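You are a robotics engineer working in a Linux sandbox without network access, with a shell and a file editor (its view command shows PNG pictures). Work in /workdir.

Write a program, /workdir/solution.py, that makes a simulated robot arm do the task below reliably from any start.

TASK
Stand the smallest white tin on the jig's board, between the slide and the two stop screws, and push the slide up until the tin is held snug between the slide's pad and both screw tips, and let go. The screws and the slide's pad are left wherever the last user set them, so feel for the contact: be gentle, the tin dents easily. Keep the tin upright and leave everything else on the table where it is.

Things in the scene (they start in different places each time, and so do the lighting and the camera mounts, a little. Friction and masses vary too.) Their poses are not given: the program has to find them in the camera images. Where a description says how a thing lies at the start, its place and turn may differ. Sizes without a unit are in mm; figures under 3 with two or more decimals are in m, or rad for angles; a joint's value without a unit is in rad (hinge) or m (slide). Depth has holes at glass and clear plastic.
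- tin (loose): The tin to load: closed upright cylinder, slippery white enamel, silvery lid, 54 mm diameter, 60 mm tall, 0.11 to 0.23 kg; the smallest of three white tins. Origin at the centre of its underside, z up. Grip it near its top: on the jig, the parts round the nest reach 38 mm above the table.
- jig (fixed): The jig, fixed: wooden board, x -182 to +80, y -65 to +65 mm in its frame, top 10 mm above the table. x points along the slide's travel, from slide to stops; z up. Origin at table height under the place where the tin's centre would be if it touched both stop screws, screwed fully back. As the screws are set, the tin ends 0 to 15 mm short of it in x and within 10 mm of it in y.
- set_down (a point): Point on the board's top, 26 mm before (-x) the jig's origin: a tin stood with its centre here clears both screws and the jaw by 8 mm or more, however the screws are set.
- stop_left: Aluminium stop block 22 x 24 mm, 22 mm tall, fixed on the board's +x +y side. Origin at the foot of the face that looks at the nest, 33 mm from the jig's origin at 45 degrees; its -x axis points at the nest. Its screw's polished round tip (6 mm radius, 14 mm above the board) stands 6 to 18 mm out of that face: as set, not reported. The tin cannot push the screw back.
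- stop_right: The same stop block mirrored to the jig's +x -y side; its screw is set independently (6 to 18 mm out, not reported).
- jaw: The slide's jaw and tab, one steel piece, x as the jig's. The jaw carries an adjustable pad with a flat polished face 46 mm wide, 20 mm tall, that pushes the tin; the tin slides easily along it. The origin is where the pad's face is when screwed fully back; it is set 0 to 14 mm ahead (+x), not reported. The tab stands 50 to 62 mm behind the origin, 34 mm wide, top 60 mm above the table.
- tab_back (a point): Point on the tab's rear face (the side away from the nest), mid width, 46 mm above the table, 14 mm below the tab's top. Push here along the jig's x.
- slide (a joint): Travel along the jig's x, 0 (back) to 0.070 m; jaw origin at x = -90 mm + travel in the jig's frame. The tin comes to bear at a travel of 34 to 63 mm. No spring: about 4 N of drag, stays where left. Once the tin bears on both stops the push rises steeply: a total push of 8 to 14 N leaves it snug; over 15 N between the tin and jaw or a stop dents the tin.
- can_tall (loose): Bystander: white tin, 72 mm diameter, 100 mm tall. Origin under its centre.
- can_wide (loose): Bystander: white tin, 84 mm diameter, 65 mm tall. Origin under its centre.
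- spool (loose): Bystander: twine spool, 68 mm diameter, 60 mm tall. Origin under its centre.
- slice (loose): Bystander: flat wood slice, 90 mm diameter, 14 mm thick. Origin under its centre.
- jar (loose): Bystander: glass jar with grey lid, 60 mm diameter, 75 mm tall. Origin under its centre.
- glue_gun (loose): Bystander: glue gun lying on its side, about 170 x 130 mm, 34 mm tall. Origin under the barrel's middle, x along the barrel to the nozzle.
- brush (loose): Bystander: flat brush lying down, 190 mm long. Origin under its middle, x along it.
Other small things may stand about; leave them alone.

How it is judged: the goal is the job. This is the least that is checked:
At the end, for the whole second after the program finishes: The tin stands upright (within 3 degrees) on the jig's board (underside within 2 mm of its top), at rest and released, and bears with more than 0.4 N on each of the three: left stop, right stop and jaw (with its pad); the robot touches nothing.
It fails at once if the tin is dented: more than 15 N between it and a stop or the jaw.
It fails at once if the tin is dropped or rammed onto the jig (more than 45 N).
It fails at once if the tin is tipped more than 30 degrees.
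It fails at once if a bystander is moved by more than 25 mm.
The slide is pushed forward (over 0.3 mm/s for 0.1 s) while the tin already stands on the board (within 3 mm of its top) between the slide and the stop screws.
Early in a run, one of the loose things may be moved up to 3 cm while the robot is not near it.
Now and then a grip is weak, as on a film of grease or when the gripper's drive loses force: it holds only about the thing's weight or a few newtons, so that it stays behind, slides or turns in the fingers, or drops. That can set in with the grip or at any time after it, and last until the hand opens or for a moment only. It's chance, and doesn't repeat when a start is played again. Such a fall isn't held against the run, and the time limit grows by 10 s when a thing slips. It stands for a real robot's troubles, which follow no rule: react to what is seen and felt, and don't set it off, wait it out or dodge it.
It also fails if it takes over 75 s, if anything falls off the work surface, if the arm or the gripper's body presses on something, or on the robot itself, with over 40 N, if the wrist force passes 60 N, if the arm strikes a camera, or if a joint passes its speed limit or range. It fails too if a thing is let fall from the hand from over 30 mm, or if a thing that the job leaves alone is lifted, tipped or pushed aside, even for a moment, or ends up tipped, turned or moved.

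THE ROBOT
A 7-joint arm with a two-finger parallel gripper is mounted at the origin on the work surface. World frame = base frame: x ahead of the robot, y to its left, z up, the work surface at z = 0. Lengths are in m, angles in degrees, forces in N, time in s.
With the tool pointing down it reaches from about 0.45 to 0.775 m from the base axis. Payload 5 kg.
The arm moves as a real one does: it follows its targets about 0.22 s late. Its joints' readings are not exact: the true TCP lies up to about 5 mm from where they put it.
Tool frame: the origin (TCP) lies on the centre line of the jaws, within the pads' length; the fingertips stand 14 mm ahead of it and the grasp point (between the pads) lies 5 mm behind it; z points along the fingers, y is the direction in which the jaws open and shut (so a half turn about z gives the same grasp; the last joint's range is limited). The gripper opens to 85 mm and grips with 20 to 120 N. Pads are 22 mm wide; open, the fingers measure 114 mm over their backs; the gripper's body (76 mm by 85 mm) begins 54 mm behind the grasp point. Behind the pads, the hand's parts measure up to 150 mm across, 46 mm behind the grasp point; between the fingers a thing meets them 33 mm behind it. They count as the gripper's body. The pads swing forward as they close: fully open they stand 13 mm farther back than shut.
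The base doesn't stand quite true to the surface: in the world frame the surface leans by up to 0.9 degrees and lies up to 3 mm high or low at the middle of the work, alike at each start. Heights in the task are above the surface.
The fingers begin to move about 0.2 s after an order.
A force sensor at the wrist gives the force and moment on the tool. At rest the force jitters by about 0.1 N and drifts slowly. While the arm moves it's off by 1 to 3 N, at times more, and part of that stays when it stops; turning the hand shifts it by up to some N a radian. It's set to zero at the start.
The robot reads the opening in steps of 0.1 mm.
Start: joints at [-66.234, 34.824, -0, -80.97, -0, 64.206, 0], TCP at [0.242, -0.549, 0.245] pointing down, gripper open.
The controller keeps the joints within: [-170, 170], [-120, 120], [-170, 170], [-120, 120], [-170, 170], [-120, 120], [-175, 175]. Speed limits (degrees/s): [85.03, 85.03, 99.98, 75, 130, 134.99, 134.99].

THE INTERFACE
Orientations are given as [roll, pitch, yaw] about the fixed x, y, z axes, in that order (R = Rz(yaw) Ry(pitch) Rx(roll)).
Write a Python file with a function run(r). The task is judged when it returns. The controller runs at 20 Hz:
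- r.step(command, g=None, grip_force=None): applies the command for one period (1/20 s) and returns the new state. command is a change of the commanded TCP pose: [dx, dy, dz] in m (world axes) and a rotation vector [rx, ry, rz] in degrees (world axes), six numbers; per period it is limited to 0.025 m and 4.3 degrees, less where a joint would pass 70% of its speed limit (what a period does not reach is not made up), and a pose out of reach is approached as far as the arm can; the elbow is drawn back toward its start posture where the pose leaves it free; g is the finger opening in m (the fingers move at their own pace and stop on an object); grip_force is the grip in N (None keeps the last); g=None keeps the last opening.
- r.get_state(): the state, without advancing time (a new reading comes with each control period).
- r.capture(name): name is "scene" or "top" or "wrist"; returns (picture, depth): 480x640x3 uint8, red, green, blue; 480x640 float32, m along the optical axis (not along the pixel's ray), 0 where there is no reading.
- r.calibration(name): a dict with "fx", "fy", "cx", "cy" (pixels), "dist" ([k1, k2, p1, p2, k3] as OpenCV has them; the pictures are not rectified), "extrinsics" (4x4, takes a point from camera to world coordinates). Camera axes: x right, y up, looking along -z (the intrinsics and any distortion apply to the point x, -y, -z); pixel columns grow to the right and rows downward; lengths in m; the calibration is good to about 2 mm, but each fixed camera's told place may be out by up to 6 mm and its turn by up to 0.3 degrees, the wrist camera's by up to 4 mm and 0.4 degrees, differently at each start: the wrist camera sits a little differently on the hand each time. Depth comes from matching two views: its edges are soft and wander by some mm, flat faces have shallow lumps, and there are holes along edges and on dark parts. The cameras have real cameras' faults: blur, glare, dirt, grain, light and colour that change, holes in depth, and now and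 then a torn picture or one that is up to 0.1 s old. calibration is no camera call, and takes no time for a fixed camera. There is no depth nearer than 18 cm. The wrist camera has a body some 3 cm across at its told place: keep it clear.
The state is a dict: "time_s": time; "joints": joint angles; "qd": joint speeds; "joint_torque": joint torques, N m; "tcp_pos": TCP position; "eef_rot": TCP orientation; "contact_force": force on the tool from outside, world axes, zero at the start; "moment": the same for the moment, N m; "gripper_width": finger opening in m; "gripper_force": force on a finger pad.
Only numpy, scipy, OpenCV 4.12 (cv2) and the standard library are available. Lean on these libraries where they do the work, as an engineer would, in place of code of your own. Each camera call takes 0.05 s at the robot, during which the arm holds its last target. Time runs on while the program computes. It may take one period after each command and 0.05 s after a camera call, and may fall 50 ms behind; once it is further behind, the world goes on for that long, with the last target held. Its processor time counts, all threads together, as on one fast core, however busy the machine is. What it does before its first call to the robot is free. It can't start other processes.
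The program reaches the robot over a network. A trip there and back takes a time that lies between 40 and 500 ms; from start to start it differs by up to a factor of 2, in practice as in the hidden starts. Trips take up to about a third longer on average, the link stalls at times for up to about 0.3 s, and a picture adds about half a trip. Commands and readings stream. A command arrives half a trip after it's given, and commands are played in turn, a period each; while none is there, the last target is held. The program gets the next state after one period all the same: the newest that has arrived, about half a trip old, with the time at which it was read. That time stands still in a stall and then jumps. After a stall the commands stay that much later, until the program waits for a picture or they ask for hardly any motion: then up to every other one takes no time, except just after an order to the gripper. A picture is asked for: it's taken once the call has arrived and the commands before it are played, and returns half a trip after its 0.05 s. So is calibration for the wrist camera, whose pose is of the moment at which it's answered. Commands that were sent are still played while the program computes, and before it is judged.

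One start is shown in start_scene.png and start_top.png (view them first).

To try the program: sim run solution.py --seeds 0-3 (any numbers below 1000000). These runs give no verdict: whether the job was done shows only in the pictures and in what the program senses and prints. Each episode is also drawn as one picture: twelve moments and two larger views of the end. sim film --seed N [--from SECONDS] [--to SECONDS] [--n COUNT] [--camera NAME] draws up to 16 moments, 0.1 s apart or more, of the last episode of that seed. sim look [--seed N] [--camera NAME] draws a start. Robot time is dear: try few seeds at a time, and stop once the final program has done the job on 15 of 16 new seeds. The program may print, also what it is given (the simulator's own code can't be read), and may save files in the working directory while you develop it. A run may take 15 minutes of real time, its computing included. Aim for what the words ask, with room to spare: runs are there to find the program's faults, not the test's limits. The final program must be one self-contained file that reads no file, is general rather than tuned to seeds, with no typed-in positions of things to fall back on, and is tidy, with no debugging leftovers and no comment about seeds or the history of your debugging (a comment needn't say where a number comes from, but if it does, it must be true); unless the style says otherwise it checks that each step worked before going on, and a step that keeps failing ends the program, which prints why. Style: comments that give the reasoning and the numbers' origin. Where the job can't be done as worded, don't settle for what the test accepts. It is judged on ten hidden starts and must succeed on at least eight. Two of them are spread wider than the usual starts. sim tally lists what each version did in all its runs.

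View /workdir/start_scene.png

View /workdir/start_top.png

```bash
cd /workdir; ls -la; sim --help; nproc; python3 -V
```

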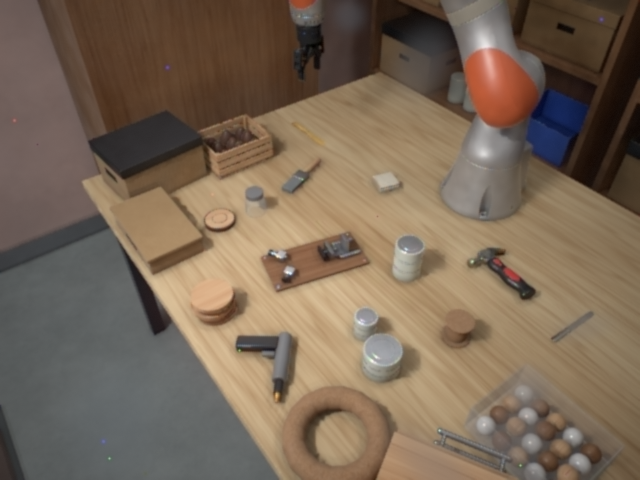

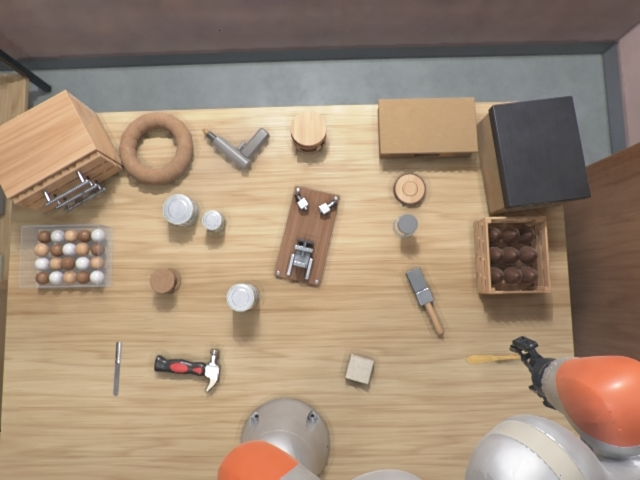

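```text
total 680
drwxr-xr-x  3 agent agent   4096 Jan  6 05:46 .
drwxr-xr-x 23 root  root    4096 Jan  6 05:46 ..
drwxr-xr-x  2 agent agent   4096 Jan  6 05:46 pics
-rw-r--r--  1 agent agent 330079 Jan  1  1970 start_scene.png
-rw-r--r--  1 agent agent 348523 Jan  1  1970 start_top.png
usage: sim [-h] {run,look,film,tally} ...

positional arguments:
  {run,look,film,tally}

options:
  -h, --help            show this help message and exit
4
Python 3.13.15
```

```bash
cd /workdir; sim run --help; sim look --help; sim film --help; ls pics; python3 -c "import matplotlib; print(matplotlib.__version__)"
mkdir -p d
cat > grab.py <<'E'
import numpy as np, pickle, time, os
def run(r):
    out={'state':r.get_state()}
    for n in ('top','scene','wrist'):
        out[n]=(r.capture(n), r.calibration(n))
        print(n, r.get_state()['time_s'], out[n][1])
    print(out['state'])
    pickle.dump(out,open('d/g_%d.pkl'%time.time_ns(),'wb'))
E
sim run grab.py --seeds 0-5; ls d pics
```

```text
usage: sim run [-h] [--seeds SEEDS] [--film] program

positional arguments:
  program

options:
  -h, --help     show this help message and exit
  --seeds SEEDS
  --film
usage: sim look [-h] [--seed SEED] [--camera CAMERA]

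options:
  -h, --help       show this help message and exit
  --seed SEED
  --camera CAMERA
usage: sim film [-h] [--seed SEED] [--from START] [--to STOP] [--n N]
                [--camera CAMERA]

options:
  -h, --help       show this help message and exit
  --seed SEED
  --from START
  --to STOP
  --n N
  --camera CAMERA
seed 0: ran (1.87 s)
  peaks (forces smoothed over 0.04 s; joint_speed as a share of its limit): {'wrist_N': 0.03, 'joint_speed': 0.0}
  printed:
    top 0.125 {'fx': 436.26, 'fy': 435.13, 'cx': 310.1, 'cy': 241.93, 'dist': array([-0.05142,  0.05377, -0.00019,  0.00067, -0.01749]), 'extrinsics': array([[-0.00734061,  0.99484814, -0.10111029,  0.44220332],
           [-0.99995114, -0.00797232, -0.00584505, -0.11192271],
           [-0.00662102,  0.10106244,  0.99485805,  1.19394044],
           [ 0.        ,  0.        ,  0.        ,  1.        ]])}
    scene 0.2667 {'fx': 534.63, 'fy': 534.63, 'cx': 319.5, 'cy': 239.5, 'dist': array([0., 0., 0., 0., 0.]), 'extrinsics': array([[-0.822666  , -0.39114363,  0.41258612,  1.1281844 ],
           [ 0.56840092, -0.58102819,  0.5825175 ,  0.74203724],
           [ 0.01187616,  0.71373167,  0.70031854,  1.04776726],
           [ 0.        ,  0.        ,  0.        ,  1.        ]])}
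    wrist 0.5333 {'fx': 432.4, 'fy': 432.2, 'cx': 320.5, 'cy': 239.9, 'dist': array([-0.028 ,  0.0185,  0.    ,  0.    ,  0.    ]), 'extrinsics': array([[-9.15506244e-01,  3.81740659e-01,  1.26973962e-01,
             2.66836779e-01],
           [-4.02303487e-01, -8.68341805e-01, -2.90059329e-01,
            -6.27521033e-01],
           [-4.70640062e-04, -3.16633194e-01,  9.48547942e-01,
             3.74250690e-01],
           [ 0.00000000e+00,  0.00000000e+00,  0.00000000e+00,
             1.00000000e+00]])}
    {'time_s': 0.0, 'joints': array([-6.62340104e+01,  3.48243338e+01,  1.79109974e-04, -8.09703448e+01,
           -1.15066527e-05,  6.42054538e+01,  1.78257305e-04]), 'qd': array([-0.08953764, -0.0342644 , -0.07081481,  0.03798885,  0.03600807,
            0.19000889,  0.00308344]), 'joint_torque': array([-2.92475789e-01, -5.79164033e+01, -6.55331852e-01,  2.39580939e+01,
           -6.57541300e-01, -5.44531492e-03,  1.31167142e-02]), 'tcp_pos': array([ 0.24179845, -0.54910883,  0.24532184]), 'eef_rot': array([-1.79999908e+02,  1.32479310e-04, -6.62340366e+01]), 'contact_force': array([0., 0., 0.]), 'moment': array([-0.00142449, -0.00092141, -0.00214265]), 'gripper_force': 0.0, 'gripper_width': 0.085426}
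seed 1: ran (1.84 s)
  peaks (forces smoothed over 0.04 s; joint_speed as a share of its limit): {'wrist_N': 0.03, 'joint_speed': 0.0}
  printed:
    top 0.1167 {'fx': 436.26, 'fy': 435.13, 'cx': 310.1, 'cy': 241.93, 'dist': array([-0.05142,  0.05377, -0.00019,  0.00067, -0.01749]), 'extrinsics': array([[-0.02007252,  0.99366644, -0.11056262,  0.4246686 ],
           [-0.99973128, -0.02123061, -0.00930708, -0.10153212],
           [-0.01159545,  0.1103461 ,  0.99382558,  1.21506642],
           [ 0.        ,  0.        ,  0.        ,  1.        ]])}
    scene 0.2833 {'fx': 534.63, 'fy': 534.63, 'cx': 319.5, 'cy': 239.5, 'dist': array([0., 0., 0., 0., 0.]), 'extrinsics': array([[-0.81248522, -0.40121195,  0.42296187,  1.13103015],
           [ 0.58290531, -0.57083577,  0.57824556,  0.72095529],
           [ 0.00944274,  0.71636269,  0.6976642 ,  1.00921323],
           [ 0.        ,  0.        ,  0.        ,  1.        ]])}
    wrist 0.5083 {'fx': 432.4, 'fy': 432.2, 'cx': 320.5, 'cy': 239.9, 'dist': array([-0.028 ,  0.0185,  0.    ,  0.    ,  0.    ]), 'extrinsics': array([[-9.15506302e-01,  3.81740592e-01,  1.26973741e-01,
             2.66835492e-01],
           [-4.02303355e-01, -8.68341995e-01, -2.90058944e-01,
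            -6.27521749e-01],
           [-4.70641090e-04, -3.16632754e-01,  9.48548089e-01,
             3.74253722e-01],
           [ 0.00000000e+00,  0.00000000e+00,  0.00000000e+00,
             1.00000000e+00]])}
    {'time_s': 0.0, 'joints': array([-6.62338954e+01,  3.48244392e+01,  1.87486644e-05, -8.09704593e+01,
            2.09761103e-05,  6.42057580e+01, -4.90253378e-05]), 'qd': array([-0.07700881, -0.00244566,  0.09264812,  0.1121088 ,  0.04676291,
            0.12497448,  0.0276297 ]), 'joint_torque': array([-2.90561975e-01, -5.79021627e+01, -6.48485877e-01,  2.39750458e+01,
           -6.44855956e-01,  2.40724481e-05,  1.28937447e-02]), 'tcp_pos': array([ 0.24179719, -0.5491065 ,  0.24532002]), 'eef_rot': array([-1.79999970e+02,  6.56468816e-04, -6.62338401e+01]), 'contact_force': array([0., 0., 0.]), 'moment': array([ 0.00211439, -0.00483763,  0.00143126]), 'gripper_force': 0.0, 'gripper_width': 0.085426}
seed 2: ran (2.14 s)
  peaks (forces smoothed over 0.04 s; joint_speed as a share of its limit): {'wrist_N': 0.03, 'joint_speed': 0.0}
  printed:
    top 0.175 {'fx': 436.26, 'fy': 435.13, 'cx': 310.1, 'cy': 241.93, 'dist': array([-0.05142,  0.05377, -0.00019,  0.00067, -0.01749]), 'extrinsics': array([[ 0.01452328,  0.99425406, -0.10605631,  0.43609066],
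           [-0.99973879,  0.0163111 ,  0.01600938, -0.08462331],
           [ 0.01764728,  0.1057961 ,  0.99423124,  1.22053743],
           [ 0.        ,  0.        ,  0.        ,  1.        ]])}
    scene 0.4167 {'fx': 534.63, 'fy': 534.63, 'cx': 319.5, 'cy': 239.5, 'dist': array([0., 0., 0., 0., 0.]), 'extrinsics': array([[-0.81359511, -0.41106546,  0.41120333,  1.14751203],
           [ 0.58124144, -0.55691591,  0.59329845,  0.74831658],
           [-0.01487882,  0.72171314,  0.69203234,  1.03361644],
           [ 0.        ,  0.        ,  0.        ,  1.        ]])}
    wrist 0.775 {'fx': 432.4, 'fy': 432.2, 'cx': 320.5, 'cy': 239.9, 'dist': array([-0.028 ,  0.0185,  0.    ,  0.    ,  0.    ]), 'extrinsics': array([[-9.15506420e-01,  3.81740464e-01,  1.26973276e-01,
             2.66834373e-01],
           [-4.02303086e-01, -8.68342331e-01, -2.90058310e-01,
            -6.27519661e-01],
           [-4.70723568e-04, -3.16631986e-01,  9.48548346e-01,
             3.74256536e-01],
           [ 0.00000000e+00,  0.00000000e+00,  0.00000000e+00,
             1.00000000e+00]])}
    {'time_s': 0.0, 'joints': array([-6.62337406e+01,  3.48244431e+01,  9.27044439e-05, -8.09703556e+01,
           -1.04128330e-04,  6.42058502e+01,  2.76074393e-05]), 'qd': array([ 0.04954951,  0.03173881,  0.05148742, -0.02447307,  0.03618624,
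            0.08125763,  0.00114529]), 'joint_torque': array([-2.92732695e-01, -5.79152339e+01, -6.69769577e-01,  2.39579386e+01,
           -6.53639937e-01, -4.47882580e-03, -2.28674418e-03]), 'tcp_pos': array([ 0.24179897, -0.54910611,  0.24532063]), 'eef_rot': array([ 1.79999959e+02,  6.48920744e-04, -6.62336468e+01]), 'contact_force': array([0., 0., 0.]), 'moment': array([ 0.0005325 ,  0.0027781 , -0.00151306]), 'gripper_force': 0.0, 'gripper_width': 0.085426}
seed 3: ran (1.86 s)
  peaks (forces smoothed over 0.04 s; joint_speed as a share of its limit): {'wrist_N': 0.03, 'joint_speed': 0.0}
  printed:
    top 0.125 {'fx': 436.26, 'fy': 435.13, 'cx': 310.1, 'cy': 241.93, 'dist': array([-0.05142,  0.05377, -0.00019,  0.00067, -0.01749]), 'extrinsics': array([[ 0.02339059,  0.99684951, -0.07578877,  0.44911923],
           [-0.99958211,  0.02203195, -0.01871359, -0.10142887],
           [-0.01698486,  0.07619482,  0.99694828,  1.22132055],
           [ 0.        ,  0.        ,  0.        ,  1.        ]])}
    scene 0.2833 {'fx': 534.63, 'fy': 534.63, 'cx': 319.5, 'cy': 239.5, 'dist': array([0., 0., 0., 0., 0.]), 'extrinsics': array([[-0.81674359, -0.40287936,  0.41305946,  1.14673422],
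           [ 0.57699497, -0.56705717,  0.58781202,  0.73286543],
           [-0.002589  ,  0.71842493,  0.69559968,  1.03475702],
           [ 0.        ,  0.        ,  0.        ,  1.        ]])}
    wrist 0.525 {'fx': 432.4, 'fy': 432.2, 'cx': 320.5, 'cy': 239.9, 'dist': array([-0.028 ,  0.0185,  0.    ,  0.    ,  0.    ]), 'extrinsics': array([[-9.15506359e-01,  3.81740412e-01,  1.26973875e-01,
             2.66835856e-01],
           [-4.02303226e-01, -8.68341984e-01, -2.90059156e-01,
            -6.27520136e-01],
           [-4.70555219e-04, -3.16633001e-01,  9.48548007e-01,
             3.74252738e-01],
           [ 0.00000000e+00,  0.00000000e+00,  0.00000000e+00,
             1.00000000e+00]])}
    {'time_s': 0.0, 'joints': array([-6.62338522e+01,  3.48244225e+01, -2.21451197e-05, -8.09703686e+01,
            1.75738074e-04,  6.42056974e+01,  6.38665012e-05]), 'qd': array([ 0.0048268 ,  0.04864838, -0.01676581, -0.00452455, -0.00532304,
            0.00780897, -0.01002777]), 'joint_torque': array([-2.78274776e-01, -5.79091527e+01, -6.62334718e-01,  2.39449333e+01,
           -6.54010166e-01,  3.78677470e-03,  1.58658184e-02]), 'tcp_pos': array([ 0.2417983 , -0.54910717,  0.24532077]), 'eef_rot': array([-1.79999854e+02,  4.88458683e-04, -6.62340107e+01]), 'contact_force': array([0., 0., 0.]), 'moment': array([-0.00140722, -0.00195629, -0.00299151]), 'gripper_force': 0.0, 'gripper_width': 0.085426}
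seed 4: ran (1.93 s)
  peaks (forces smoothed over 0.04 s; joint_speed as a share of its limit): {'wrist_N': 0.03, 'joint_speed': 0.0}
  printed:
    top 0.1417 {'fx': 436.26, 'fy': 435.13, 'cx': 310.1, 'cy': 241.93, 'dist': array([-0.05142,  0.05377, -0.00019,  0.00067, -0.01749]), 'extrinsics': array([[ 0.01202495,  0.99346218, -0.11352665,  0.42572014],
           [-0.99965847,  0.00930954, -0.02441863, -0.11466377],
           [-0.0232021 ,  0.11378151,  0.99323483,  1.21834356],
           [ 0.        ,  0.        ,  0.        ,  1.        ]])}
    scene 0.325 {'fx': 534.63, 'fy': 534.63, 'cx': 319.5, 'cy': 239.5, 'dist': array([0., 0., 0., 0., 0.]), 'extrinsics': array([[-0.80585044, -0.40749282,  0.42959828,  1.1443059 ],
           [ 0.5921177 , -0.55298159,  0.58618084,  0.7579505 ],
           [-0.00130454,  0.72674683,  0.68690417,  1.03461046],
           [ 0.        ,  0.        ,  0.        ,  1.        ]])}
    wrist 0.5833 {'fx': 432.4, 'fy': 432.2, 'cx': 320.5, 'cy': 239.9, 'dist': array([-0.028 ,  0.0185,  0.    ,  0.    ,  0.    ]), 'extrinsics': array([[-9.15506285e-01,  3.81740628e-01,  1.26973756e-01,
             2.66835436e-01],
           [-4.02303393e-01, -8.68341866e-01, -2.90059277e-01,
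            -6.27522928e-01],
           [-4.70782084e-04, -3.16633064e-01,  9.48547986e-01,
             3.74253852e-01],
           [ 0.00000000e+00,  0.00000000e+00,  0.00000000e+00,
             1.00000000e+00]])}
    {'time_s': 0.0, 'joints': array([-6.62338683e+01,  3.48244440e+01,  6.02337281e-05, -8.09702764e+01,
            4.49626054e-05,  6.42056895e+01, -1.85664470e-04]), 'qd': array([-0.02863157, -0.03682786, -0.03919174,  0.0581954 ,  0.02753707,
            0.04277734, -0.01024991]), 'joint_torque': array([-2.87622209e-01, -5.79267589e+01, -6.67538694e-01,  2.39605502e+01,
           -6.60488391e-01,  1.42686318e-02, -5.73652728e-03]), 'tcp_pos': array([ 0.24179864, -0.54910782,  0.24532112]), 'eef_rot': array([-1.79999925e+02,  4.10013095e-04, -6.62336528e+01]), 'contact_force': array([0., 0., 0.]), 'moment': array([ 0.00555648, -0.00399089,  0.00596702]), 'gripper_force': 0.0, 'gripper_width': 0.085426}
seed 5: ran (2.05 s)
  peaks (forces smoothed over 0.04 s; joint_speed as a share of its limit): {'wrist_N': 0.03, 'joint_speed': 0.0}
  printed:
    top 0.1667 {'fx': 436.26, 'fy': 435.13, 'cx': 310.1, 'cy': 241.93, 'dist': array([-0.05142,  0.05377, -0.00019,  0.00067, -0.01749]), 'extrinsics': array([[-0.0161938 ,  0.99521775, -0.09632956,  0.43463397],
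           [-0.9998316 , -0.01528598,  0.01015466, -0.08961241],
           [ 0.0086336 ,  0.09647778,  0.99529769,  1.20624419],
           [ 0.        ,  0.        ,  0.        ,  1.        ]])}
    scene 0.375 {'fx': 534.63, 'fy': 534.63, 'cx': 319.5, 'cy': 239.5, 'dist': array([0., 0., 0., 0., 0.]), 'extrinsics': array([[-0.83691354, -0.36633807,  0.40665975,  1.13453535],
           [ 0.54690559, -0.58914589,  0.59481207,  0.72995467],
           [ 0.02167961,  0.72021076,  0.69341651,  1.03354481],
           [ 0.        ,  0.        ,  0.        ,  1.        ]])}
    wrist 0.7 {'fx': 432.4, 'fy': 432.2, 'cx': 320.5, 'cy': 239.9, 'dist': array([-0.028 ,  0.0185,  0.    ,  0.    ,  0.    ]), 'extrinsics': array([[-9.15506171e-01,  3.81740865e-01,  1.26973866e-01,
             2.66835348e-01],
           [-4.02303653e-01, -8.68341828e-01, -2.90059029e-01,
            -6.27518805e-01],
           [-4.70665291e-04, -3.16632881e-01,  9.48548047e-01,
             3.74254646e-01],
           [ 0.00000000e+00,  0.00000000e+00,  0.00000000e+00,
             1.00000000e+00]])}
    {'time_s': 0.0, 'joints': array([-6.62338435e+01,  3.48243221e+01,  3.03343028e-05, -8.09705440e+01,
            6.68064506e-05,  6.42055450e+01, -2.20491842e-04]), 'qd': array([-0.0458835 , -0.07472833,  0.02619616,  0.03665323,  0.03244272,
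           -0.04811975, -0.05992487]), 'joint_torque': array([-2.81682492e-01, -5.79302177e+01, -6.54486961e-01,  2.39383785e+01,
           -6.63058140e-01, -8.01545524e-03,  1.89280869e-02]), 'tcp_pos': array([ 0.24179823, -0.54910671,  0.24532071]), 'eef_rot': array([-1.79999923e+02,  4.11158487e-04, -6.62336272e+01]), 'contact_force': array([0., 0., 0.]), 'moment': array([-0.00046959,  0.00125693,  0.00201488]), 'gripper_force': 0.0, 'gripper_width': 0.085426}
6 run
d:
g_1799214407516758008.pkl
g_1799214407568444267.pkl
g_1799214407650760206.pkl
g_1799214407891327081.pkl
g_1799214417782968823.pkl
g_1799214417794066227.pkl

pics:
Traceback (most recent call last):
  File "<string>", line 1, in <module>
    import matplotlib; print(matplotlib.__version__)
    ^^^^^^^^^^^^^^^^^
ModuleNotFoundError: No module named 'matplotlib'
```

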